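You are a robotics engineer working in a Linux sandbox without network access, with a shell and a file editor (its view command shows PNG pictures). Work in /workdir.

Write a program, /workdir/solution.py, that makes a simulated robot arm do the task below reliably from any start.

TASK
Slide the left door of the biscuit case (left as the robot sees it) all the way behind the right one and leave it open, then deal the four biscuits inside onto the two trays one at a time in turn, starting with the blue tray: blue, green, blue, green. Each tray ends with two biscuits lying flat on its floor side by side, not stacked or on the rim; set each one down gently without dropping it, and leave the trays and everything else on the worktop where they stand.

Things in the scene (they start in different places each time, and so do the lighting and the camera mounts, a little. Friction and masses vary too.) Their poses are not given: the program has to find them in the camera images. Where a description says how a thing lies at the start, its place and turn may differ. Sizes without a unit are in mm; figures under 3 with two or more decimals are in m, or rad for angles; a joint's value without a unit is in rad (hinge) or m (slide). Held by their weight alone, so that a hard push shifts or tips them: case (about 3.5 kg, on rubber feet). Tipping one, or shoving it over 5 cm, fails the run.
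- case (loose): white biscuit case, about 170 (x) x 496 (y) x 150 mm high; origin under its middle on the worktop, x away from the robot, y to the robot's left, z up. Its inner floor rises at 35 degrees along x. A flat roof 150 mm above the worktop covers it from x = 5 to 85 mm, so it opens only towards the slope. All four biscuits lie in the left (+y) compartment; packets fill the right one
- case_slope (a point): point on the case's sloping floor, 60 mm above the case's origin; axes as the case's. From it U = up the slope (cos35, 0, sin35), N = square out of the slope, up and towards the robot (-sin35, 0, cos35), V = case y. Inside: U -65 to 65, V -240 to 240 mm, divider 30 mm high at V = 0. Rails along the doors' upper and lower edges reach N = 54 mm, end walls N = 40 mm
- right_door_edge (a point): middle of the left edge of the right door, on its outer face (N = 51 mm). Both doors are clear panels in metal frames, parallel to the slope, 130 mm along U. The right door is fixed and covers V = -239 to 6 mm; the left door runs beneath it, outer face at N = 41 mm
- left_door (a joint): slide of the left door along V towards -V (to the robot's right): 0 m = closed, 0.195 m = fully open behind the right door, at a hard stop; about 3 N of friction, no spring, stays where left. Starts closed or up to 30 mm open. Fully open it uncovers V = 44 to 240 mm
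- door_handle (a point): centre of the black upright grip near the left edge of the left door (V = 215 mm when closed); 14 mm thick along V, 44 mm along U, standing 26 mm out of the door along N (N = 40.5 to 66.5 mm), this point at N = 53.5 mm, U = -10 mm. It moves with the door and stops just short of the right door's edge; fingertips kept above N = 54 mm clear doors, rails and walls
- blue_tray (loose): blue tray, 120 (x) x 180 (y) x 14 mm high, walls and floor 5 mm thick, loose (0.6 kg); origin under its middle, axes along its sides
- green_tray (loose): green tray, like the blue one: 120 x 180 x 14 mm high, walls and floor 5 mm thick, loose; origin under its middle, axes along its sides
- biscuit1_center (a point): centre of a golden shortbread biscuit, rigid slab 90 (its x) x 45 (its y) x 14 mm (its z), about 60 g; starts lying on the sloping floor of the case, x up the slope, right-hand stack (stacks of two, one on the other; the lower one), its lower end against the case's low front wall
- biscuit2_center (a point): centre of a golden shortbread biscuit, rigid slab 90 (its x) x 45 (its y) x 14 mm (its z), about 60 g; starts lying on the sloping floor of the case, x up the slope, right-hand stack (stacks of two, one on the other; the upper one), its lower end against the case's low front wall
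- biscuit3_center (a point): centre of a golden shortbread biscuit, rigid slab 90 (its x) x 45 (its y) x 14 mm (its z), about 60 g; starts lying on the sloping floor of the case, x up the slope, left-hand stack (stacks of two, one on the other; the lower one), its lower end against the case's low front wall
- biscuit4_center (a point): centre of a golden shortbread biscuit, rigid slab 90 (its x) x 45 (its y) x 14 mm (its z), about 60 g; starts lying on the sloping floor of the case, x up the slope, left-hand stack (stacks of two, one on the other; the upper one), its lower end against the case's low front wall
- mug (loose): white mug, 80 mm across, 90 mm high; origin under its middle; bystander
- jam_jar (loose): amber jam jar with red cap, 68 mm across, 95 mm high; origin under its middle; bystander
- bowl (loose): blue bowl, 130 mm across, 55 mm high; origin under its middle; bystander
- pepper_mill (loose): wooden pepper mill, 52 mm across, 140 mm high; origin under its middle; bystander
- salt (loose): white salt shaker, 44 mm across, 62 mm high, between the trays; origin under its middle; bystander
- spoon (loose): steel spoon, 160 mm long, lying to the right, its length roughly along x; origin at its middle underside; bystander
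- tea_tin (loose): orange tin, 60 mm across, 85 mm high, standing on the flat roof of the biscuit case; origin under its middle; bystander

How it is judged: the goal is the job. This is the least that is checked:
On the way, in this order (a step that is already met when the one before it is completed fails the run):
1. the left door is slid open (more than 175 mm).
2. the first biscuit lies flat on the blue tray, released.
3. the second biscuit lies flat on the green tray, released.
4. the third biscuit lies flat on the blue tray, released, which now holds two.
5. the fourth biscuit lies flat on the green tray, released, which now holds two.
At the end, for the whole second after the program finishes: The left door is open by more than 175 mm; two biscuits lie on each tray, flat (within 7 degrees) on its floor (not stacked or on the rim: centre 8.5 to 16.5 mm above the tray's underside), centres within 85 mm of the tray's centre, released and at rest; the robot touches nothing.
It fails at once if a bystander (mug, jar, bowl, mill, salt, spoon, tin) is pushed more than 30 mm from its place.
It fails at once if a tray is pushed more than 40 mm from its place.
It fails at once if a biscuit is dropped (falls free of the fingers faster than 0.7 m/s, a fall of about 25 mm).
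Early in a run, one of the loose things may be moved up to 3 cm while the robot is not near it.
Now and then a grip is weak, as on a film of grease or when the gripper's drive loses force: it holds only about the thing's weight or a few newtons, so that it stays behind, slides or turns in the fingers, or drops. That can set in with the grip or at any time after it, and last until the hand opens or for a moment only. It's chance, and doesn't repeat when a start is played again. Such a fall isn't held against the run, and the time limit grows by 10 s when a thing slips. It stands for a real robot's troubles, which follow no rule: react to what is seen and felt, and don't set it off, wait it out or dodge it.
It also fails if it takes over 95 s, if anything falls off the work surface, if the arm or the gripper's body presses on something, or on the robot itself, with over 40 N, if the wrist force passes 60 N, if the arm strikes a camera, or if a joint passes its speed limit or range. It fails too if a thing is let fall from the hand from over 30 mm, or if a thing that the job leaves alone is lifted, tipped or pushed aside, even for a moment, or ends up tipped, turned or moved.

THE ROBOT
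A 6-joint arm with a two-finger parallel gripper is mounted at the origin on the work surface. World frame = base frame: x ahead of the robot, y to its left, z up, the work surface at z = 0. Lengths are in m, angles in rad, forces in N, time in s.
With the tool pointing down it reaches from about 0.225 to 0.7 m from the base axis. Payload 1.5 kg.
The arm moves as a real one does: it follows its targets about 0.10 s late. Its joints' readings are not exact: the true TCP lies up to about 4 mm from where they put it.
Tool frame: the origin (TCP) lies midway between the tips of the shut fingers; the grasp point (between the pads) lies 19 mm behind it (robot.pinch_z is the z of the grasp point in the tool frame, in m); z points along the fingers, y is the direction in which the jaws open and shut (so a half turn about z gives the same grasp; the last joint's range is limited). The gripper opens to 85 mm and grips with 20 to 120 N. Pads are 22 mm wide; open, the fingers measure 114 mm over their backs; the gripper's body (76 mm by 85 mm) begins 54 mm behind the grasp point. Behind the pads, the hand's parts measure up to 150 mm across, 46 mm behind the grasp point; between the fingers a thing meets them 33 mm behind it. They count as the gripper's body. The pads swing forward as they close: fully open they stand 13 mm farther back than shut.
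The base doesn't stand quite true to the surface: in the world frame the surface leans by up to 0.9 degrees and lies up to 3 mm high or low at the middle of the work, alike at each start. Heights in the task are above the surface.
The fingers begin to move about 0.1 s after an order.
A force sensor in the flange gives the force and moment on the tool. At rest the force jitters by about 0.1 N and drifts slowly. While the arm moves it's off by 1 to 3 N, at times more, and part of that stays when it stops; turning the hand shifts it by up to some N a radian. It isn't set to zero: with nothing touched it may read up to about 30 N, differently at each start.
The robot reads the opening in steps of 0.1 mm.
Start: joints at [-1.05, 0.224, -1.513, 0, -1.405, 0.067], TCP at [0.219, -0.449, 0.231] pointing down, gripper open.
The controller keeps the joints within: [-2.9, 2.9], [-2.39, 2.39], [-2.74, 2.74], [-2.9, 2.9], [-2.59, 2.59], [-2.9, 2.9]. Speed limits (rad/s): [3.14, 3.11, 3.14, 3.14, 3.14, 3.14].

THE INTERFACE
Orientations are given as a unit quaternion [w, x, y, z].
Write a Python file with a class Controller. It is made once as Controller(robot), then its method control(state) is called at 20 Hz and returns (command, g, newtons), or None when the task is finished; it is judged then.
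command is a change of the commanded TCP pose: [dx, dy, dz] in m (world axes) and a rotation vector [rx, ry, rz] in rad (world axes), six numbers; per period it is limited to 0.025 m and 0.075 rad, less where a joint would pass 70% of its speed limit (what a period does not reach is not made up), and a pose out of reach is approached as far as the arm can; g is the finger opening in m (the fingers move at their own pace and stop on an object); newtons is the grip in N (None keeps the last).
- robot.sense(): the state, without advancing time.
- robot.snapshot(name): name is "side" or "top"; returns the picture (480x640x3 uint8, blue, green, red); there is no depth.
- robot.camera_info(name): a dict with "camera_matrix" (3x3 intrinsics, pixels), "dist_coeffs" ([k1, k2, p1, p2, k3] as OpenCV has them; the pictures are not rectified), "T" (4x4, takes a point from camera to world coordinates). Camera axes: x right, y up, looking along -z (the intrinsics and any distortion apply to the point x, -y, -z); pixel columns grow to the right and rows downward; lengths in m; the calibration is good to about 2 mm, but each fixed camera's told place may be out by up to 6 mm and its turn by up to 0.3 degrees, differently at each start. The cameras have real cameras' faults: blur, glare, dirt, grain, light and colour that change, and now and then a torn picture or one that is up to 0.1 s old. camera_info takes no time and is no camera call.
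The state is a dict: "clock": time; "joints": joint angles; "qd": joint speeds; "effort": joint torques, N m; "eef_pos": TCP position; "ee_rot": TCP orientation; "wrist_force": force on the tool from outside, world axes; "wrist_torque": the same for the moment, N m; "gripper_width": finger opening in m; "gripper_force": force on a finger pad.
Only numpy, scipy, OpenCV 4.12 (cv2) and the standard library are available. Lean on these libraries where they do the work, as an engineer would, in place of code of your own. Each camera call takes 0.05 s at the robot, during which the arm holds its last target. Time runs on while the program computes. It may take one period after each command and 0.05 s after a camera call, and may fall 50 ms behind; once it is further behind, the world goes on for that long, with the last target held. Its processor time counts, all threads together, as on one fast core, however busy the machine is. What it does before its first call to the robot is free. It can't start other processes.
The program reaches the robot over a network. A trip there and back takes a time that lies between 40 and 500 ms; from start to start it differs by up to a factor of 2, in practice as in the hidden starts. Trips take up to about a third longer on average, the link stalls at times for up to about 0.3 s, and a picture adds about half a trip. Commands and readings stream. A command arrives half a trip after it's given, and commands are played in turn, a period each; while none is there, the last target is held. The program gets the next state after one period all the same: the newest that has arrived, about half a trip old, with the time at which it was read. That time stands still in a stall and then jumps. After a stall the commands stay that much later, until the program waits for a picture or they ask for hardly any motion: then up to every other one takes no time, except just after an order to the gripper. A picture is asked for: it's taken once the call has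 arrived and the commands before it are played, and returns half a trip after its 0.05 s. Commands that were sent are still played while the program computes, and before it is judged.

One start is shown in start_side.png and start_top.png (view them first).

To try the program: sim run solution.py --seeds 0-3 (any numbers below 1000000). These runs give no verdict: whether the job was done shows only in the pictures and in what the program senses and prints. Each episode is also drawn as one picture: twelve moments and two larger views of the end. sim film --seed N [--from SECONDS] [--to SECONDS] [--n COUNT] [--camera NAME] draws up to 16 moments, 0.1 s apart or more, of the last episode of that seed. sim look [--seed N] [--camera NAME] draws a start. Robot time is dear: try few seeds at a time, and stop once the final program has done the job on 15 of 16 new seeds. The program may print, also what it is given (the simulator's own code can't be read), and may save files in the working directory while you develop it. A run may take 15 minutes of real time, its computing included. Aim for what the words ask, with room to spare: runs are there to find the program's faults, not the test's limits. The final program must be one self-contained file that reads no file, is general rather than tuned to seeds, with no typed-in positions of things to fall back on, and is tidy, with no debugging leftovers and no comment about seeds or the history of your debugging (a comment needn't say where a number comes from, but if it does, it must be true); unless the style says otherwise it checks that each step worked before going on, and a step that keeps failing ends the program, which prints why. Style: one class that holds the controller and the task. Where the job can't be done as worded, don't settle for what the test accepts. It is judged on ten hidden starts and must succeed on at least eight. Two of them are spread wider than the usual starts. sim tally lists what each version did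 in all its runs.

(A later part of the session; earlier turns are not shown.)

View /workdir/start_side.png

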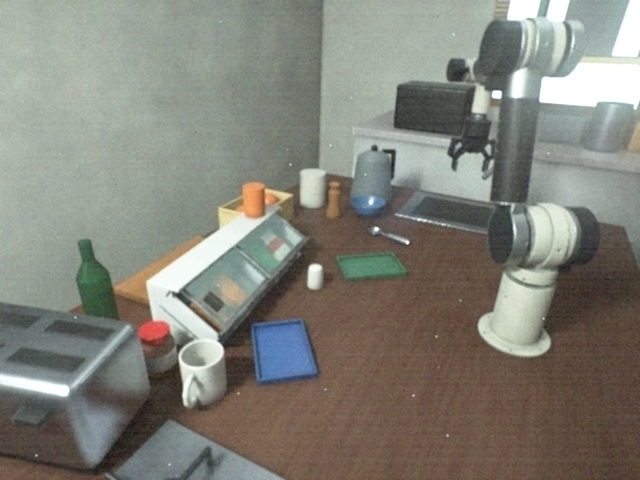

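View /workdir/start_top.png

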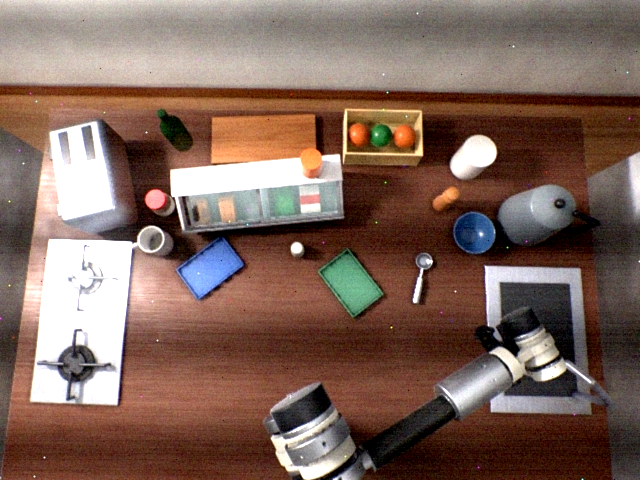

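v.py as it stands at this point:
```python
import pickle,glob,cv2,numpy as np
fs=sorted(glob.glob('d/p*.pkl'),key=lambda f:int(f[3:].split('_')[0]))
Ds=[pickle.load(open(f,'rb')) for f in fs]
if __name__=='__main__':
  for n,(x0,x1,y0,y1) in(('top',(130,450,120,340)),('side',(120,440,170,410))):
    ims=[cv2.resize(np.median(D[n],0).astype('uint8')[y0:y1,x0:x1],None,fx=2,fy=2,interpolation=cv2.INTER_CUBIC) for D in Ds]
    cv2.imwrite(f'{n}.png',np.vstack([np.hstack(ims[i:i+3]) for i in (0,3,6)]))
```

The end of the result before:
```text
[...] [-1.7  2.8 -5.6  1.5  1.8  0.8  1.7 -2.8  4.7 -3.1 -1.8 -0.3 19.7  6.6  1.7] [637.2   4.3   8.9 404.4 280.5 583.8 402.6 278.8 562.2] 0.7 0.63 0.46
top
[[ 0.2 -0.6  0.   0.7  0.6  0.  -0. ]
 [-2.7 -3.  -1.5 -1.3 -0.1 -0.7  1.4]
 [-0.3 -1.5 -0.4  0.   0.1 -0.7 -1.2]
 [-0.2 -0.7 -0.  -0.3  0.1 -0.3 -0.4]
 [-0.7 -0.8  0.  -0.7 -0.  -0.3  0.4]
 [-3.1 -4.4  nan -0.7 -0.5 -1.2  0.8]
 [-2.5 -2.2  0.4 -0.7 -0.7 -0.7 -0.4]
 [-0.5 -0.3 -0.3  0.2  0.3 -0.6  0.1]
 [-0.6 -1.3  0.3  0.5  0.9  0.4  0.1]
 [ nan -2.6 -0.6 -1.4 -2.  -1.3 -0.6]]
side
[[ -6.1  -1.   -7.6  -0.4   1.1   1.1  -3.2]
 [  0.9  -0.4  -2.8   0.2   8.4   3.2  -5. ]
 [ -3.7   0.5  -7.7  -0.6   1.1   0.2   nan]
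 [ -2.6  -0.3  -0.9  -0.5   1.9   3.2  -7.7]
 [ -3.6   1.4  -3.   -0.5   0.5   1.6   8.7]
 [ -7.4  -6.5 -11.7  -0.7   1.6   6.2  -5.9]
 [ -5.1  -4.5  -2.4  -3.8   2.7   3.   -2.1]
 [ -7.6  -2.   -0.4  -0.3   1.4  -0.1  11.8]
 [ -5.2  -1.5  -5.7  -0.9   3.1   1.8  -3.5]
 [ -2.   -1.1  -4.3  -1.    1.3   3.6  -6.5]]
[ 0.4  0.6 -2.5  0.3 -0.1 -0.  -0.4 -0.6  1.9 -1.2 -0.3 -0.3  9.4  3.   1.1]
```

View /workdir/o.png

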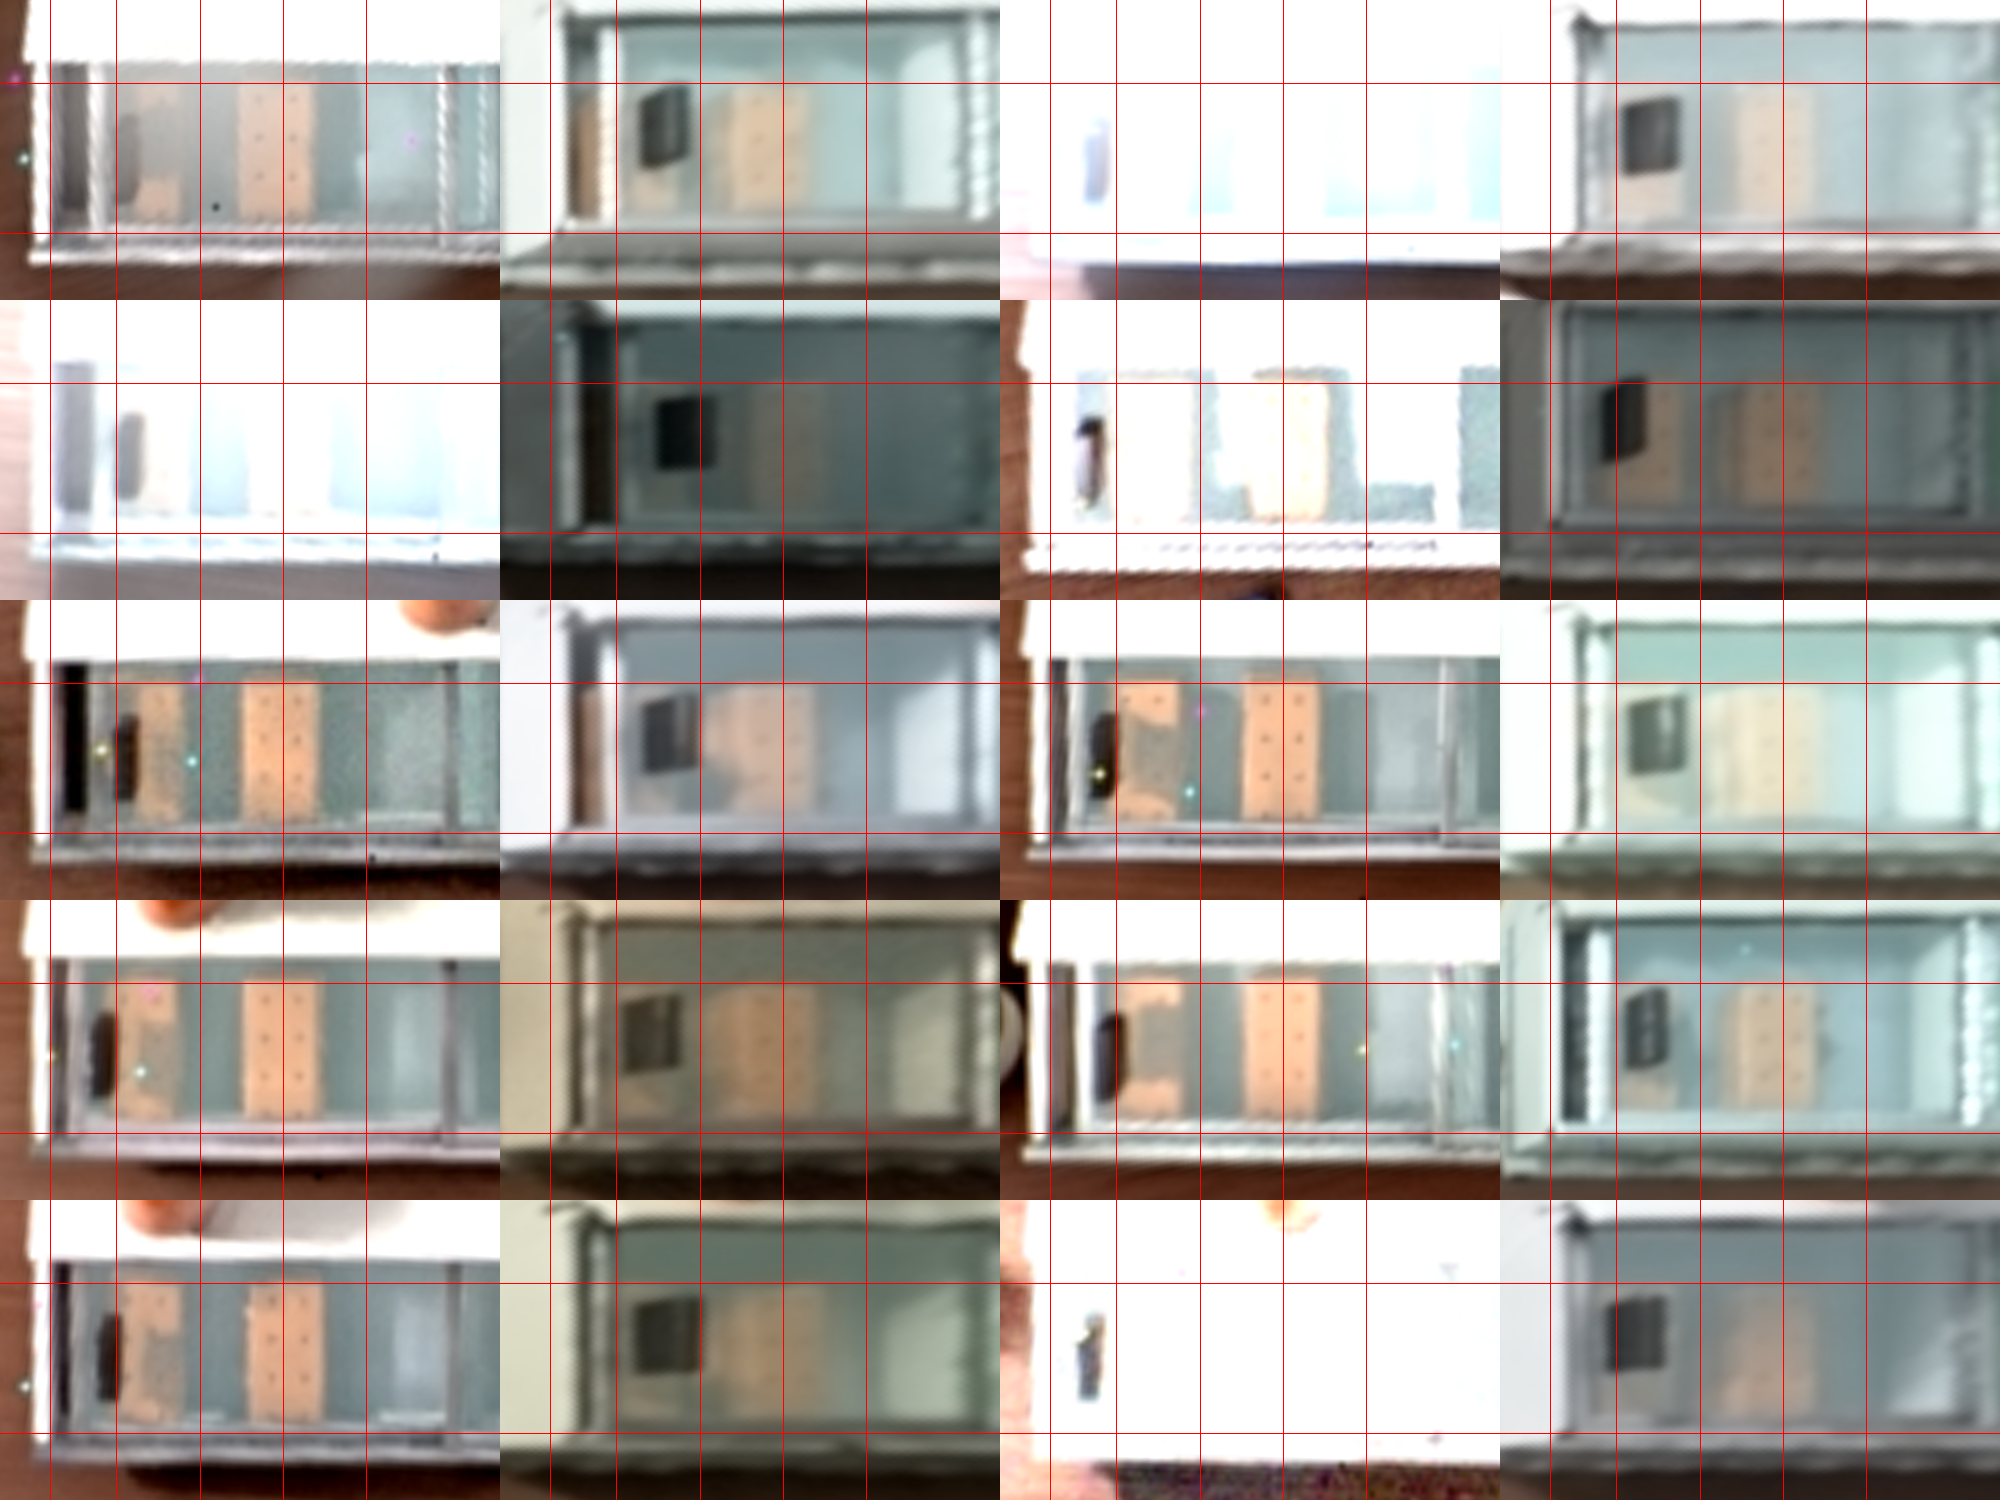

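```bash
cd /workdir; cat > probe2.py <<'E'
import numpy as np, pickle, os
from scipy.spatial.transform import Rotation as Rot
class Controller:
    def __init__(s, robot):
        s.st=robot.sense(); s.p=s.st['eef_pos'].copy(); s.R=Rot.from_quat(s.st['ee_rot'],scalar_first=True); s.L=[]; s.g=s.task()
    def mv(s,p,R,v=.35):
        p=np.array(p);d=p-s.p;r=(R*s.R.inv()).as_rotvec();n=int(max(np.linalg.norm(d)/v,np.linalg.norm(r)/1.,.25)*1.57*20)
        for f in np.diff(.5-.5*np.cos(np.linspace(0,np.pi,n+1))): yield np.r_[d*f,r*f]
    def task(s):
        D=Rot.from_quat([0,1,0,0],scalar_first=True)
        for k,(x,y) in enumerate([(.22,-.17),(.25,0),(.22,.17),(.05,.3),(.05,.45),(.05,-.3),(.05,-.42)][::1]):
            if k==5:
                for q in((.25,.2),(.3,0),(.25,-.2)): yield from s.mv([*q,.2],Rot.from_euler('z',np.arctan2(q[1],q[0]))*D)
            R=Rot.from_euler('z',np.arctan2(y,x))*D
            yield from s.mv([x,y,.1],R); yield from s.mv([x,y,.014],R)
            for i in range(8): yield np.zeros(6)
            f0=s.st['wrist_force'][2]; a=len(s.L); print('err',(s.st['eef_pos']-s.p)*1e3)
            v=[.0003,.0005,.00075][k%3]
            while s.st['wrist_force'][2]-f0<4 and s.p[2]>-.015: yield np.array([0,0,-v,0,0,0])
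            for i in range(8): yield np.zeros(6)
            print(x,y,v,' '.join('%.1f/%.1f/%.1f'%(p[2]*1e3,t['eef_pos'][2]*1e3,t['wrist_force'][2]-f0) for t,p in s.L[a:][-20:]))
            yield from s.mv([x,y,.1],R)
    def control(s,st):
        s.st=st; s.L.append((st,s.p.copy())); c=next(s.g,None)
        if c is None: pickle.dump(s.L,open('d/touch%d.pkl'%os.getpid(),'wb')); return None
        s.p+=c[:3]; s.R=Rot.from_rotvec(c[3:])*s.R
        return c,0.,40
E
sim run probe2.py --seeds 0-1
```

```text
seed 0: stopped at 8.67 s: the force at the wrist passed 60 N (8.67 s)
  peaks (forces smoothed over 0.04 s; joint_speed as a share of its limit): {'wrist_N': 60.4, 'joint_speed': 0.4}
  printed:
    err [ 0.66369555 -0.90392693  1.38624511]
    0.22 -0.17 0.0003 2.9/4.7/0.2 2.6/4.3/0.2 2.3/4.1/0.5 2.0/3.8/0.8 1.7/3.5/0.6 1.4/3.2/0.6 1.1/2.8/0.8 0.8/2.6/0.5 0.5/2.3/-0.2 0.2/1.9/-0.1 -0.1/1.7/0.2 -0.4/1.5/10.6 -0.4/1.4/23.3 -0.4/1.4/28.9 -0.4/1.3/37.2 -0.4/1.3/41.9 -0.4/1.3/41.6 -0.4/1.3/41.3 -0.4/1.3/41.5 -0.4/1.3/41.7
    err [ 0.2415865  -0.02313696  0.5125132 ]
seed 1: stopped at 8.61 s: the force at the wrist passed 60 N (8.61 s)
  peaks (forces smoothed over 0.04 s; joint_speed as a share of its limit): {'wrist_N': 60.13, 'joint_speed': 0.4}
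  printed:
    err [ 0.756807   -0.9651031   1.42731422]
    0.22 -0.17 0.0003 3.2/4.7/-0.4 2.9/4.4/-0.0 2.6/4.1/-0.2 2.3/3.8/-0.1 2.0/3.5/-0.5 1.7/3.2/-0.5 1.4/2.9/-0.2 1.1/2.6/-0.6 0.8/2.4/-0.1 0.5/2.0/-0.2 0.2/1.8/0.0 -0.1/1.5/6.1 -0.1/1.4/20.3 -0.1/1.4/25.9 -0.1/1.4/30.5 -0.1/1.4/32.8 -0.1/1.4/32.7 -0.1/1.4/32.8 -0.1/1.4/33.1 -0.1/1.3/32.7
    err [0.30509973 0.03234361 0.56176728]
seed 0 drawn, picture: /workdir/pics/film_12_0.png
seed 1 drawn, picture: /workdir/pics/film_12_1.png
2 run
```

```bash
cd /workdir; cat > solution.py <<'E'
"""Slide the biscuit case open and deal its four biscuits onto the blue and green trays."""
import itertools
from collections import deque

import cv2
import numpy as np
from scipy.ndimage import map_coordinates
from scipy.optimize import least_squares
from scipy.spatial.transform import Rotation

PERIOD = 0.05
X, Y, Z = np.eye(3)
CAMERAS = ("top", "side")

# Lean (rotation vector) and height of the worktop under the robot's base.
WORKTOP_LEAN, WORKTOP_HEIGHT = (0.0, 0.0, 0.0), 0.0

SLOPE_ANGLE = np.radians(35)
BISCUIT = np.array([0.090, 0.045, 0.014])
TRAY = np.array([0.120, 0.180, 0.014])
TRAY_WALL = 0.005
HANDLE = np.array([0.044, 0.014, 0.026])
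HANDLE_OPEN = np.array([-0.010, 0.020, 0.0535])    # its centre (U, V, N), door at the stop
HANDLE_SHUT_V = 0.215
STACK_U = -0.020
SLOT_Y = 0.035            # the two places on a tray lie this far from its middle

PAD_HALF_WIDTH = 0.011
FINGER_THICKNESS = 0.0075
GRIP_FORCE = 25.0
GRASP_OPENING = 0.060
RELEASE_OPENING = 0.054
TIP_HEIGHT = 0.002        # of the TCP above the underside of a held biscuit


class Controller:
    """The task is a generator that updates the commanded pose and yields once per period.

    Poses are 4x4 matrices in a frame that lies in the worktop.
    """

    def __init__(self, robot):
        self.robot = robot
        self.to_worktop = np.linalg.inv(self.pose(WORKTOP_HEIGHT * Z, WORKTOP_LEAN))
        self.lens, self.mount, self.rectify = {}, {}, {}
        for name in CAMERAS:
            info = robot.camera_info(name)
            self.lens[name] = np.array(info["camera_matrix"])
            self.mount[name] = self.to_worktop @ np.array(info["T"])
            self.rectify[name] = cv2.initUndistortRectifyMap(
                self.lens[name], np.array(info["dist_coeffs"]), None, self.lens[name],
                (640, 480), cv2.CV_32FC1)
        self.pictures, self.features = {}, {}
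        self.case, self.trays = None, {}
        self.arm_error = np.zeros(3)      # arm's reading less the cameras', found by touch
        self.history = deque(maxlen=4)
        self.read(robot.sense())
        self.target = self.tcp.copy()
        self.step = np.zeros(6)
        self.opening = self.width
        self.task = self.run()

    def control(self, state):
        self.read(state)
        self.step = np.zeros(6)
        try:
            next(self.task)
        except StopIteration:
            return None
        except RuntimeError as why:
            print(f"Stopped at {self.clock:.1f} s: {why}")
            return None
        command = self.step.reshape(2, 3) @ self.to_worktop[:3, :3]
        return command.ravel(), self.opening, GRIP_FORCE

    def read(self, state):
        turn = Rotation.from_quat(state["ee_rot"], scalar_first=True)
        self.tcp = self.to_worktop @ self.pose(state["eef_pos"], turn.as_rotvec())
        self.tcp[:3, 3] -= self.arm_error
        self.force = self.to_worktop[:3, :3] @ state["wrist_force"]
        self.width, self.clock = state["gripper_width"], state["clock"]
        if not self.history or self.clock > self.history[-1][0]:
            self.history.append((self.clock, np.array(state["eef_pos"]), self.force, self.width))

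    # ------------------------------------------------------------------ geometry

    @staticmethod
    def pose(place=(0, 0, 0), turn=(0, 0, 0)):
        matrix = np.eye(4)
        matrix[:3, :3] = cv2.Rodrigues(np.array(turn, float))[0]
        matrix[:3, 3] = place
        return matrix

    @staticmethod
    def apply(pose, points):
        return np.asarray(points) @ pose[:3, :3].T + pose[:3, 3]

    @staticmethod
    def turn_between(start, end):
        return Rotation.from_matrix(end[:3, :3] @ start[:3, :3].T).as_rotvec()

    def slope(self, case=None):
        """The frame (U, V, N) of the case's sloping floor."""
        return (self.case if case is None else case) @ self.pose(0.060 * Z, -SLOPE_ANGLE * Y)

    def hand(self, frame, place):
        """The tool pose at `place` in `frame`, pointing down its z with the jaws along its y."""
        return frame @ self.pose(place, np.pi * X)

    def project(self, name, points, mount=None):
        mount = self.mount[name] if mount is None else mount
        rays = (points - mount[:3, 3]) @ (mount[:3, :3] * [1, -1, -1])
        return rays[..., :2] / rays[..., 2:] * np.diag(self.lens[name])[:2] + self.lens[name][:2, 2]

    @staticmethod
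    def sample_edges(edges, count):
        """Points, directions and inward directions along edges (start, end, inward)."""
        start, end, inward = (np.repeat(part, count, axis=0) for part in zip(*edges))
        share = np.tile(np.linspace(0.1, 0.9, count), len(edges))[:, None]
        along = (end - start) / np.linalg.norm(end - start, axis=1, keepdims=True)
        return start + share * (end - start), along, inward

    def box_outline(self, size, pose, name):
        """The long edges of the silhouette of a box centred on `pose`."""
        eye, half, axes = self.apply(np.linalg.inv(pose), self.mount[name][:3, 3]), size / 2, np.eye(3)
        edges = []
        for i, j, k in ((0, 1, 2), (1, 2, 0), (2, 0, 1)):
            for a, b in itertools.product((-1, 1), repeat=2):
                sees_j, sees_k = a * eye[j] > half[j], b * eye[k] > half[k]
                if sees_j != sees_k and size[i] > 0.02:
                    middle = a * half[j] * axes[j] + b * half[k] * axes[k]
                    edges.append((middle - half[i] * axes[i], middle + half[i] * axes[i],
                                  -b * axes[k] if sees_j else -a * axes[j]))
        return edges

    def case_outline(self, name):
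        """The edges of the case that a camera sees as bright on their inward side."""
        slope = self.slope(np.eye(4))
        edges = [((0.085, -0.248, 0.15), (0.085, 0.248, 0.15), -X),
                 ((0.005, -0.248, 0.15), (0.085, -0.248, 0.15), Y)]
        if name == "top":
            edges += [((0.005, -0.248, 0.15), (0.005, 0.248, 0.15), X),
                      ((0.005, 0.248, 0.15), (0.085, 0.248, 0.15), -Y),
                      (*self.apply(slope, [(-0.07, -0.248, 0.054), (-0.07, 0.248, 0.054)]), X),
                      (*self.apply(slope, [(-0.065, 0.248, 0.04), (0.04, 0.248, 0.04)]), -Y),
                      (*self.apply(slope, [(-0.065, -0.248, 0.04), (0.04, -0.248, 0.04)]), Y)]
        else:
            edges += [((0.005, -0.248, 0.146), (0.005, 0.248, 0.146), Z),
                      ((0.085, 0.248, 0.01), (0.085, 0.248, 0.14), -X),
                      ((0.08, 0.248, 0.001), (-0.05, 0.248, 0.001), Z),
                      (*self.apply(slope, [(-0.06, -0.239, 0.051), (0.05, -0.239, 0.051)]), Y)]
        return edges

    def outline(self, kind, pose, name):
        if kind == "case":
            return self.case_outline(name)
        sizes = {"blue": TRAY, "green": TRAY, "handle": HANDLE, "biscuit": BISCUIT,
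                 "stack": BISCUIT * [1, 1, 2]}
        return self.box_outline(sizes[kind], pose, name)

    # -------------------------------------------------------------------- vision

    def look(self, frames=1):
        """Take undistorted pictures; the median of several removes grain and torn frames."""
        for name in CAMERAS:
            shots = [self.robot.snapshot(name) for _ in range(frames)]
            picture = np.sort(shots, axis=0)[frames // 2] if frames > 1 else shots[0]
            picture = cv2.remap(picture, *self.rectify[name], cv2.INTER_LINEAR)
            self.pictures[name] = cv2.GaussianBlur(picture.astype(np.float32), (0, 0), 0.7)
        self.features = {}

    def feature(self, kind, name):
        """A one-channel picture in which a thing of this kind is brighter than its surround."""
        if (kind, name) not in self.features:
            b, g, r = cv2.split(self.pictures[name] + 15)
            if kind == "case":
                image = (b + g + r) / 765
            elif kind == "handle":
                image = -0.5 * np.log(b + g + r)
            elif kind == "blue":
                image = (b - r) / (b + r)
            elif kind == "green":
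                image = 1.5 * (g - r) / (g + r)
            else:
                image = 0.7 * np.log(r) - 0.4 * np.log(b)
            self.features[kind, name] = image
        return self.features[kind, name]

    def edge_profiles(self, kind, pose, name, offsets, count=10):
        """Outline points, their pixels and inward normals, and the feature across them."""
        points, along, inward = self.sample_edges(self.outline(kind, pose, name), count)
        pixels, ahead, inside = self.project(
            name, self.apply(pose, [points, points + 0.001 * along, points + 0.001 * inward]))
        normals = (ahead - pixels)[:, ::-1] * [1, -1]
        normals *= np.sign(np.sum(normals * (inside - pixels), axis=1, keepdims=True))
        normals /= np.linalg.norm(normals, axis=1, keepdims=True) + 1e-12
        across = pixels[:, None] + offsets[:, None] * normals[:, None]
        values = map_coordinates(self.feature(kind, name), across.T[::-1], order=1, mode="nearest")
        return points, pixels, normals, values.T

    def contrast(self, kind, pose):
        """For each camera, how well the outline at this pose shows, from -1 to 1."""
        steps = [np.diff(self.edge_profiles(kind, pose, name, np.array([-1.3, 1.3]), 6)[3])
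                 for name in CAMERAS]
        return np.array([np.tanh(step / 0.1).mean() for step in steps])

    def match_edges(self, kind, pose, name, reach):
        """Pair the outline's points with the strongest edges within `reach` pixels."""
        offsets = np.arange(-reach - 0.5, reach + 0.6, 0.25)
        points, pixels, normals, values = self.edge_profiles(kind, pose, name, offsets)
        rise = values[:, 4:] - values[:, :-4]
        best, strength = rise.argmax(axis=1), rise.max(axis=1)
        clear = (best > 0) & (best < rise.shape[1] - 1) & (strength > 0.012)
        found = pixels + offsets[best + 2, None] * normals
        return points, found, normals, clear * np.minimum(strength / 0.05, 1)

    def refine(self, things, reaches=(4, 2.5), cameras_too=False):
        """Fit things (kind, pose, freedom) to the edges in both pictures; return their poses.

        `freedom` is the expected error of each of the pose's six coordinates, 0 if it is fixed.
        """
        mount_error = np.repeat([0.0035, 0.0025], 3) * cameras_too
        spread = np.array([mount_error] * 2 + [freedom for _, _, freedom in things], float)
        starts = [self.mount[name] for name in CAMERAS] + [pose for _, pose, _ in things]
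        free = spread > 0

        def unpack(x):
            change = np.zeros(spread.shape)
            change[free] = x[2:] * spread[free]
            return [start @ self.pose(c[:3], c[3:]) for start, c in zip(starts, change)]

        def residuals(x, matches):
            poses, misses = unpack(x), []
            for camera, thing, points, found, normals, weight in matches:
                pixels = self.project(CAMERAS[camera], self.apply(poses[2 + thing], points), poses[camera])
                bloom = 0.5 * x[camera] * (things[thing][0] == "case")    # white spreads outwards
                misses.append(weight * (np.sum((found - pixels) * normals, axis=1) + bloom))
            misses = np.concatenate(misses)
            return np.r_[np.sign(misses) * np.sqrt(np.log1p(misses ** 2)) / 1.5, x]

        x = np.zeros(2 + free.sum())
        poses = starts
        for reach in reaches:
            matches = [(camera, thing, *self.match_edges(kind, poses[2 + thing], name, reach))
                       for camera, name in enumerate(CAMERAS)
                       for thing, (kind, _, _) in enumerate(things)]
            x = least_squares(residuals, x, args=(matches,), method="lm", ftol=1e-3).x
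            poses = unpack(x)
            self.mount = dict(zip(CAMERAS, poses))
        return poses[2:]

    def edge_directions(self, name, bins):
        """For each of `bins` normal directions, a map of how clear an edge lies near each pixel."""
        image = np.log(self.pictures[name] + 25)
        dx, dy = (cv2.Sobel(image, -1, *order, scale=1 / 8) for order in ((1, 0), (0, 1)))
        xx, xy, yy = (cv2.transform(p, np.full((1, 3), 1 / 3)) for p in (dx * dx, dx * dy, dy * dy))
        energy = xx + yy + 1e-9
        strength = np.sqrt(energy) / (np.sqrt(energy) + 0.03)
        maps = []
        for angle in np.arange(bins) * np.pi / bins:
            c, s = float(np.cos(angle)), float(np.sin(angle))
            aligned = (xx * c * c + 2 * xy * c * s + yy * s * s) / energy
            maps.append(cv2.dilate(strength * cv2.pow(aligned, 8), np.ones((3, 3))))
        return np.array(maps)

    def search_case(self, centre, span, yaws, pitch):
        """The pose on a grid at which most of the case's outline lies on edges."""
        offsets = np.meshgrid(*(np.arange(-s, s + 1e-6, pitch) for s in span), [0.0])
        places = (centre + np.stack(offsets, axis=-1).reshape(-1, 3)).astype(np.float32)
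        scores, bins = np.zeros((len(yaws), len(places))), 12
        for name in CAMERAS:
            maps = self.edge_directions(name, bins)
            points, along, _ = self.sample_edges(self.case_outline(name), 6)
            for score, yaw in zip(scores, yaws):
                turned, ahead = self.apply(self.pose(turn=yaw * Z), [points, points + 0.01 * along])
                dx, dy = (self.project(name, ahead + centre) - self.project(name, turned + centre)).T
                normal = np.rint(np.arctan2(dx, -dy) / np.pi * bins).astype(int) % bins
                pixels = np.rint(self.project(name, turned[:, None] + places)).astype(int)
                score += maps[normal[:, None], pixels[..., 1].clip(0, 479),
                              pixels[..., 0].clip(0, 639)].mean(axis=0)
        yaw, place = np.unravel_index(scores.argmax(), scores.shape)
        return self.pose(places[place], yaws[yaw] * Z)

    def plan_view(self, image, name, frame, span, pitch):
        """A picture resampled on the xy plane of `frame`, and the grid's points in that frame."""
        grid = np.stack(np.meshgrid(*(np.arange(-s, s + 1e-6, pitch) for s in span), [0.0]), axis=-1)
        pixels = self.project(name, self.apply(frame, grid[:, :, 0])).astype(np.float32)
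        return cv2.remap(image, pixels, None, cv2.INTER_LINEAR), grid[:, :, 0]

    def best_rectangle(self, view, grid, size, yaws):
        """The score and pose of the rectangle that is brightest against a band around it."""
        pitch, band = grid[0, 1, 0] - grid[0, 0, 0], 0.012
        radius = int((np.hypot(*size[:2]) / 2 + band) / pitch) + 1
        x, y = np.meshgrid(*[np.arange(-radius, radius + 1) * pitch] * 2)
        best = (-np.inf, None)
        for yaw in yaws:
            c, s = np.cos(yaw), np.sin(yaw)
            outside = np.maximum(abs(x * c + y * s) - size[0] / 2, abs(y * c - x * s) - size[1] / 2)
            core, ring = outside < 0, (outside >= 0) & (outside < band)
            kernel = (core / core.sum() - ring / ring.sum()).astype(np.float32)
            _, score, _, (col, row) = cv2.minMaxLoc(
                cv2.filter2D(view, -1, kernel, borderType=cv2.BORDER_CONSTANT))
            if score > best[0]:
                best = (score, self.pose(grid[row, col], yaw * Z))
        return best

    def search_tray(self, colour, frame, span, yaws):
        view = 0
        for name in CAMERAS:
            plan, grid = self.plan_view(self.pictures[name], name, frame, span, 0.004)
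            share = plan[..., ("blue", "green").index(colour)] / (plan.sum(axis=2) + 30)
            tint = np.maximum(share - 0.34, 0)
            view = view + np.minimum(tint / max(0.7 * np.percentile(tint, 99), 0.02), 1) / 2
        score, place = self.best_rectangle(view, grid, TRAY, yaws)
        return score, frame @ place

    def survey(self):
        """Find the case and the trays anywhere within reach, and make the cameras agree."""
        for _ in range(3):
            self.look(frames=3)
            case = self.search_case(0.6 * X, (0.16, 0.26), np.radians(np.arange(-36, 37, 2.4)), 0.008)
            found = {colour: self.search_tray(colour, self.pose((0.42, 0, TRAY[2] / 2)), (0.3, 0.56),
                                              np.radians(np.arange(0, 180, 6)))
                     for colour in ("blue", "green")}
            if min(score for score, _ in found.values()) > 0.4 and self.contrast("case", case).max() > 0.15:
                break
        else:
            raise RuntimeError("the case and the two trays cannot be made out in the pictures")
        flat = (0.02, 0.02, 0, 0, 0, 0.1)
        things = [("case", case, flat)] + [(colour, pose, flat) for colour, (_, pose) in found.items()]
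        self.case, *trays = self.refine(things, reaches=(6, 4, 2.5), cameras_too=True)
        self.trays = dict(zip(found, trays))

    def follow(self, kind, old, candidate):
        """The refined candidate if it fits clearly better than the old pose, else the old pose."""
        new, = self.refine([(kind, candidate, (0.02, 0.02, 0, 0, 0, 0.1))])
        moved = np.linalg.norm(new[:3, 3] - old[:3, 3]) + 0.1 * np.linalg.norm(self.turn_between(old, new))
        gain = np.mean(self.contrast(kind, new) - self.contrast(kind, old))
        return new if moved > 0.003 and gain > 0.08 else old

    def follow_case(self):
        yaws = self.turn_between(np.eye(4), self.case)[2] + np.radians(np.arange(-8, 9, 2))
        candidate = self.search_case(self.case[:3, 3], (0.04, 0.04), yaws, 0.005)
        self.case = self.follow("case", self.case, candidate)

    def follow_tray(self, colour):
        old = self.trays[colour]
        _, candidate = self.search_tray(colour, old, (0.11, 0.14), np.radians(np.arange(-20, 21, 5)))
        self.trays[colour] = self.follow(colour, old, candidate)

    def find_along_case(self, kind, u, n, places):
        """Poses at these V on the slope, and how well a thing shows at each."""
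        poses = [self.slope() @ self.pose((u, v, n)) for v in places]
        return poses, np.array([self.contrast(kind, pose).mean() for pose in poses])

    def find_stacks(self):
        """The poses of the two stacks' middles in the slope's frame."""
        places = np.arange(0.066, 0.218, 0.002)
        poses, scores = self.find_along_case("stack", STACK_U, BISCUIT[2], places)
        pairs = np.where(places - places[:, None] > BISCUIT[1], scores + scores[:, None], -np.inf)
        pair = np.unravel_index(pairs.argmax(), pairs.shape)
        if scores[list(pair)].min() < 0.1:
            raise RuntimeError("two stacks of biscuits cannot be made out in the case")
        stacks = self.refine([("stack", poses[i], (0, 0.005, 0, 0, 0, 0.02)) for i in pair], (2.5, 2))
        return [np.linalg.inv(self.slope()) @ stack for stack in stacks]

    # -------------------------------------------------------------------- motion

    def command(self, shift, turn=(0, 0, 0)):
        self.step = np.r_[shift, turn]
        self.target[:3, :3] = self.pose(turn=turn)[:3, :3] @ self.target[:3, :3]
        self.target[:3, 3] += shift

    def mean_force(self):
        return np.mean([force for _, _, force, _ in self.history], axis=0)

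    def move(self, goal, speed=0.4, force_limit=25.0):
        """Go straight to a pose with a smooth start and end, at up to `speed`."""
        shift, turn = goal[:3, 3] - self.target[:3, 3], self.turn_between(self.target, goal)
        length, angle = np.linalg.norm(shift), np.linalg.norm(turn)
        ramp = np.clip(np.sqrt(length / 1.2 + angle / 5), 0.1, 0.35)
        count = int(np.ceil((max(length / speed, angle / 1.1, ramp) + ramp) / PERIOD))
        ticks = np.arange(count) + 0.5
        rates = np.sin(np.pi / 2 * np.minimum(np.minimum(ticks, count - ticks) * PERIOD / ramp, 1)) ** 1.5
        rest = self.mean_force()
        for share in rates / rates.sum():
            if np.linalg.norm(self.force - rest) > force_limit:
                raise RuntimeError("the hand ran into something")
            self.command(share * shift, share * turn)
            yield

    def settle(self):
        """Wait for the arm to rest at its target, then take the target from its reading."""
        start = self.clock
        while True:
            yield
            moved = np.linalg.norm(self.history[-1][1] - self.history[-2][1])
            off = np.linalg.norm(self.tcp[:3, 3] - self.target[:3, 3])
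            waited = self.clock - start
            if moved < 0.0001 and waited > (0.2 if off < 0.002 else 0.7) or waited > 2:
                break
        self.target = self.tcp.copy()

    def set_fingers(self, opening):
        """Order an opening and wait until the fingers are there or have stopped on something."""
        self.opening, start, before = opening, self.clock, self.width
        while abs(self.width - opening) > 0.001 and self.clock - start < 1.5:
            yield
            if abs(self.width - before) > 0.002 and abs(self.history[-3][3] - self.width) < 0.0003:
                break

    def touch(self, direction, travel, threshold=4.0, pace=0.0003, lead=0.0013):
        """Creep from rest until the force rises; return where, or None if it does not.

        The target never leads the reading by more than `lead`, which bounds the force
        whatever the link's delay.
        """
        rest, start = self.mean_force(), self.tcp[:3, 3].copy()
        deadline = self.clock + 2 + 2 * travel / pace * PERIOD
        while (self.tcp[:3, 3] - start) @ direction < travel and self.clock < deadline:
            ahead = (self.target[:3, 3] - self.tcp[:3, 3]) @ direction
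            if (rest - self.force) @ direction > threshold:
                contact = self.tcp[:3, 3].copy()
                self.command(-(ahead + 0.0002) * direction)
                yield
                return contact
            self.command(np.clip(lead - ahead, 0, pace) * direction)
            yield
        return None

    # ---------------------------------------------------------------------- task

    def in_case(self, u, v, n):
        return self.hand(self.slope(), (u, v, n))

    def feel_case(self, axis, expected, margin, what, **options):
        """Touch along -axis of the slope; the TCP is then at `expected`, which corrects the arm."""
        yield from self.settle()
        slope = self.slope()
        contact = yield from self.touch(-slope[:3, axis], 2 * margin + 0.003, **options)
        if contact is None:
            raise RuntimeError(f"{what} is not where the cameras show it")
        error = (self.apply(np.linalg.inv(slope), contact)[axis] - expected) * slope[:3, axis]
        self.arm_error = self.arm_error + error
        self.target[:3, 3] -= error
        self.tcp[:3, 3] -= error

    def open_door(self):
        """Push the handle to the door's stop with the shut fingers, and feel where the case is."""
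        u, v, n = HANDLE_OPEN
        clear_v = HANDLE_SHUT_V + HANDLE[1] / 2 + FINGER_THICKNESS + 0.016
        stop_v = v + HANDLE[1] / 2 + FINGER_THICKNESS
        top_n = n + HANDLE[2] / 2
        side_u = u + HANDLE[0] / 2 + PAD_HALF_WIDTH
        self.opening = 0.0
        yield from self.move(self.in_case(u, clear_v, 0.13))
        yield from self.settle()
        self.look()
        self.follow_case()
        yield
        yield from self.move(self.in_case(u, clear_v, 0.085))
        yield from self.move(self.in_case(u, clear_v, n), 0.08)
        yield from self.move(self.in_case(u, stop_v + 0.010, n), 0.12)
        yield from self.feel_case(1, stop_v, 0.010, "the door's stop", threshold=6.0)
        yield from self.move(self.in_case(u, stop_v + 0.004, top_n + 0.012))
        yield from self.move(self.in_case(u, v, top_n + 0.008))
        yield from self.feel_case(2, top_n, 0.008, "the top of the handle")
        yield from self.move(self.in_case(side_u + 0.009, v, top_n + 0.004))
        yield from self.move(self.in_case(side_u + 0.009, v, top_n - 0.008), 0.06)
        yield from self.feel_case(0, side_u, 0.009, "the upper end of the handle")
        yield from self.move(self.in_case(side_u + 0.003, v, 0.10))

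    def stand_back(self):
        """Take the arm to where it hides neither the trays nor the open compartment, and look."""
        yield from self.move(self.hand(self.pose(turn=-0.3 * Y), (0, 0, 0)) + self.pose((0.38, -0.02, 0.2)) - np.eye(4))
        self.look()
        yield

    def pick(self, biscuit):
        grasp = self.hand(biscuit, (0, 0, TIP_HEIGHT - BISCUIT[2] / 2))
        self.opening = GRASP_OPENING
        yield from self.move(grasp @ self.pose(-0.085 * Z))
        yield from self.move(grasp @ self.pose(-0.020 * Z), 0.25)
        yield from self.settle()
        yield from self.move(grasp, 0.06, 12.0)
        yield from self.settle()
        yield from self.set_fingers(0.0)
        if abs(self.width - BISCUIT[1]) > 0.004:
            raise RuntimeError("no biscuit")
        yield from self.move(grasp @ self.pose((0.008, 0, -0.015)), 0.1)
        yield from self.move(grasp @ self.pose((0.008, 0, -0.090)), 0.25)

    def place(self, colour, side):
        slot = self.trays[colour] @ self.pose((0, side * SLOT_Y, TRAY_WALL - TRAY[2] / 2))
        if slot[:3, 0] @ slot[:3, 3] < 0:
            slot = slot @ self.pose(turn=np.pi * Z)
        yield from self.move(self.hand(slot, (0, 0, 0.12)))
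        if self.width < 0.04:
            raise RuntimeError("lost")
        yield from self.move(self.hand(slot, (0, 0, TIP_HEIGHT + 0.014)), 0.25)
        yield from self.settle()
        yield from self.move(self.hand(slot, (0, 0, TIP_HEIGHT + 0.007)), 0.02)
        yield from self.settle()
        contact = yield from self.touch(-Z, 0.014, 3.0)
        yield from self.settle()
        yield from self.set_fingers(RELEASE_OPENING)
        yield from self.move(self.hand(slot, (0, 0, 0.12)), 0.3)

    def run(self):
        self.survey()
        yield
        yield from self.open_door()
        yield from self.stand_back()
        stacks = self.find_stacks()
        biscuits = [stack @ self.pose(level * BISCUIT[2] * Z) for level in (0.5, -0.5) for stack in stacks]
        for biscuit, colour, side in zip(biscuits, ("blue", "green") * 2, (1, 1, -1, -1)):
            self.follow_tray(colour)
            yield from self.pick(self.slope() @ biscuit)
            yield from self.place(colour, side)
            yield from self.stand_back()
E
cat > off.py <<'E'
from v import *
import time, importlib, solution
from solution import *
np.set_printoptions(precision=2,suppress=True,linewidth=200)
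class Fake:
    def __init__(s,D): s.D=D; s.i={'top':0,'side':0}
    def camera_info(s,n): return s.D['info'][n]
    def sense(s): return dict(clock=0,eef_pos=np.zeros(3),ee_rot=[0,1,0,0],wrist_force=np.zeros(3),gripper_width=.085)
    def snapshot(s,n): s.i[n]+=1; return s.D[n][s.i[n]%len(s.D[n])]
def P(T): return np.r_[T[:3,3]*1e3,np.degrees(np.arctan2(T[1,0],T[0,0]))]
if __name__=='__main__':
  for D in Ds:
    c=Controller(Fake(D));t=time.process_time();c.survey();t=time.process_time()-t
    print(P(c.case),P(c.trays['blue']),P(c.trays['green']),c.contrast('case',c.case),[round(c.search_tray(k,c.pose((.42,0,.007)),(.3,.56),np.radians(np.arange(0,180,6)))[0],2) for k in c.trays],round(t,2),end=' ')
    t=time.process_time()
    try: print([P(s)[[1,3]] for s in c.find_stacks()],round(time.process_time()-t,2))
    except RuntimeError as e: print(e)
E
python3 off.py
cat > dbg.py <<'E'

import pickle, os, time, inspect
np.set_printoptions(precision=1,suppress=True,linewidth=200)
Base=Controller
def P(T): return np.r_[T[:3,3]*1e3,np.degrees(np.arctan2(T[1,0],T[0,0]))]
class Controller(Base):
    def __init__(s,robot):
        s.LOG=[];s.LOOKS=[];s.EV=[]
        super().__init__(robot)
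        s.tag='%05d'%int(abs(robot.camera_info('top')['T'][0][3])*1e6%1e5); print('tag',s.tag)
    def control(s,st):
        r=super().control(st)
        s.LOG.append((st,s.target.copy(),s.tcp.copy(),s.opening))
        if r is None:
            print('end',s.clock)
        if r is None or len(s.LOG)%400==0:
            pickle.dump(dict(log=s.LOG,looks=s.LOOKS,ev=s.EV,info={n:s.robot.camera_info(n) for n in CAMERAS}),open('d/r%s.pkl'%s.tag,'wb'))
        return r
    def look(s,*a,**k):
        super().look(*a,**k)
        s.LOOKS.append(dict(t=s.clock,pic={n:p.round().astype('uint8') for n,p in s.pictures.items()},mount=dict(s.mount),case=s.case,trays=dict(s.trays)))
    def survey(s):
        super().survey(); print('case',P(s.case),{k:P(v) for k,v in s.trays.items()})
    def follow(s,kind,old,c):
        n=super().follow(kind,old,c)
        if n is not old: print('%.1f'%s.clock,'MOVED',kind,P(n)-P(old))
        return n
    def find_stacks(s):
        r=super().find_stacks(); print('stacks',[P(x)[[1,3]] for x in r]); return r
    def touch(s,d,*a,**k):
        t=s.clock;i=len(s.LOG);f=s.mean_force();p=s.tcp[:3,3].copy()
        r=yield from super().touch(d,*a,**k)
        s.EV.append((i,len(s.LOG),d,r))
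        print('%.1f-%.1f touch'%(t,s.clock),d,None if r is None else (r*1e3,'went %.1f'%((r-p)@d*1e3),'raw z %.1f'%(s.history[-1][1][2]*1e3)),'F',np.array([(f-l[0]['wrist_force'])@d for l in s.LOG[-4:]]+[(f-s.force)@d]),'w %.1f'%(s.width*1e3))
        return r
    def open_door(s):
        yield from super().open_door(); print('arm_error',s.arm_error*1e3,'UVN',s.arm_error@s.slope()[:3,:3]*1e3)
E
cat > go.sh <<'E'
cat solution.py dbg.py $2 > dev.py; sim run dev.py --seeds $1
E
```

```text
[555.03 -99.7    0.   -16.51] [ 334.19 -296.71    7.      1.78] [342.84 271.67   7.    19.82] [0.98 0.92] [0.76, 0.87] 0.83 [array([106.18,  -0.13]), array([196.21,   0.09])] 0.05
[628.82  65.32   0.     4.3 ] [ 359.61 -244.74    7.    160.4 ] [371.08 330.8    7.    13.06] [0.64 0.49] [0.66, 0.67] 0.68 [array([98.01, -0.05]), array([193.28,  -0.06])] 0.04
[630.31   6.69   0.    -2.11] [ 446.23 -238.46    7.    171.27] [355.78 281.84   7.    34.23] [1.   0.83] [0.8, 0.89] 0.63 [array([102.58,  -0.84]), array([200.22,   0.21])] 0.05
[642.51  -3.1    0.    -0.05] [ 455.25 -276.56    7.     56.48] [401.08 229.96   7.    61.15] [0.99 0.73] [0.88, 0.9] 0.65 [array([102.16,  -0.29]), array([185.22,  -0.08])] 0.04
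[646.1  -58.56   0.     4.92] [419.77 200.48   7.   149.18] [ 410.68 -197.98    7.    106.39] [0.98 0.8 ] [0.84, 0.86] 0.65 [array([98.88, -0.24]), array([207.94,   0.35])] 0.04
[617.61  35.98   0.     0.86] [392.47 188.44   7.   148.59] [ 382.77 -254.27    7.      6.58] [0.5  0.68] [0.44, 0.73] 0.65 two stacks of biscuits cannot be made out in the case
[607.68 -11.47   0.   -14.62] [443.09 165.34   7.   100.13] [ 340.89 -314.73    7.     65.92] [0.86 0.85] [0.84, 0.65] 0.63 [array([100.35,  -0.24]), array([184.8 ,   0.02])] 0.05
[652.52  34.68   0.     2.46] [429.15 235.43   7.   168.55] [ 367.98 -210.64    7.     59.34] [0.97 0.88] [0.81, 0.84] 0.62 [array([103.61,  -0.35]), array([188.56,  -0.32])] 0.06
[616.13 147.78   0.   -11.  ] [ 380.85 -195.78    7.     55.72] [421.59 276.55   7.   163.38] [0.97 0.86] [0.82, 0.82] 0.77 [array([104.95,  -0.49]), array([180.43,  -0.18])] 0.05
[641.86  -0.81   0.    -0.15] [ 354.34 -274.03    7.    115.08] [405.44 275.78   7.    31.11] [0.8  0.81] [0.68, 0.47] 0.67 two stacks of biscuits cannot be made out in the case
```

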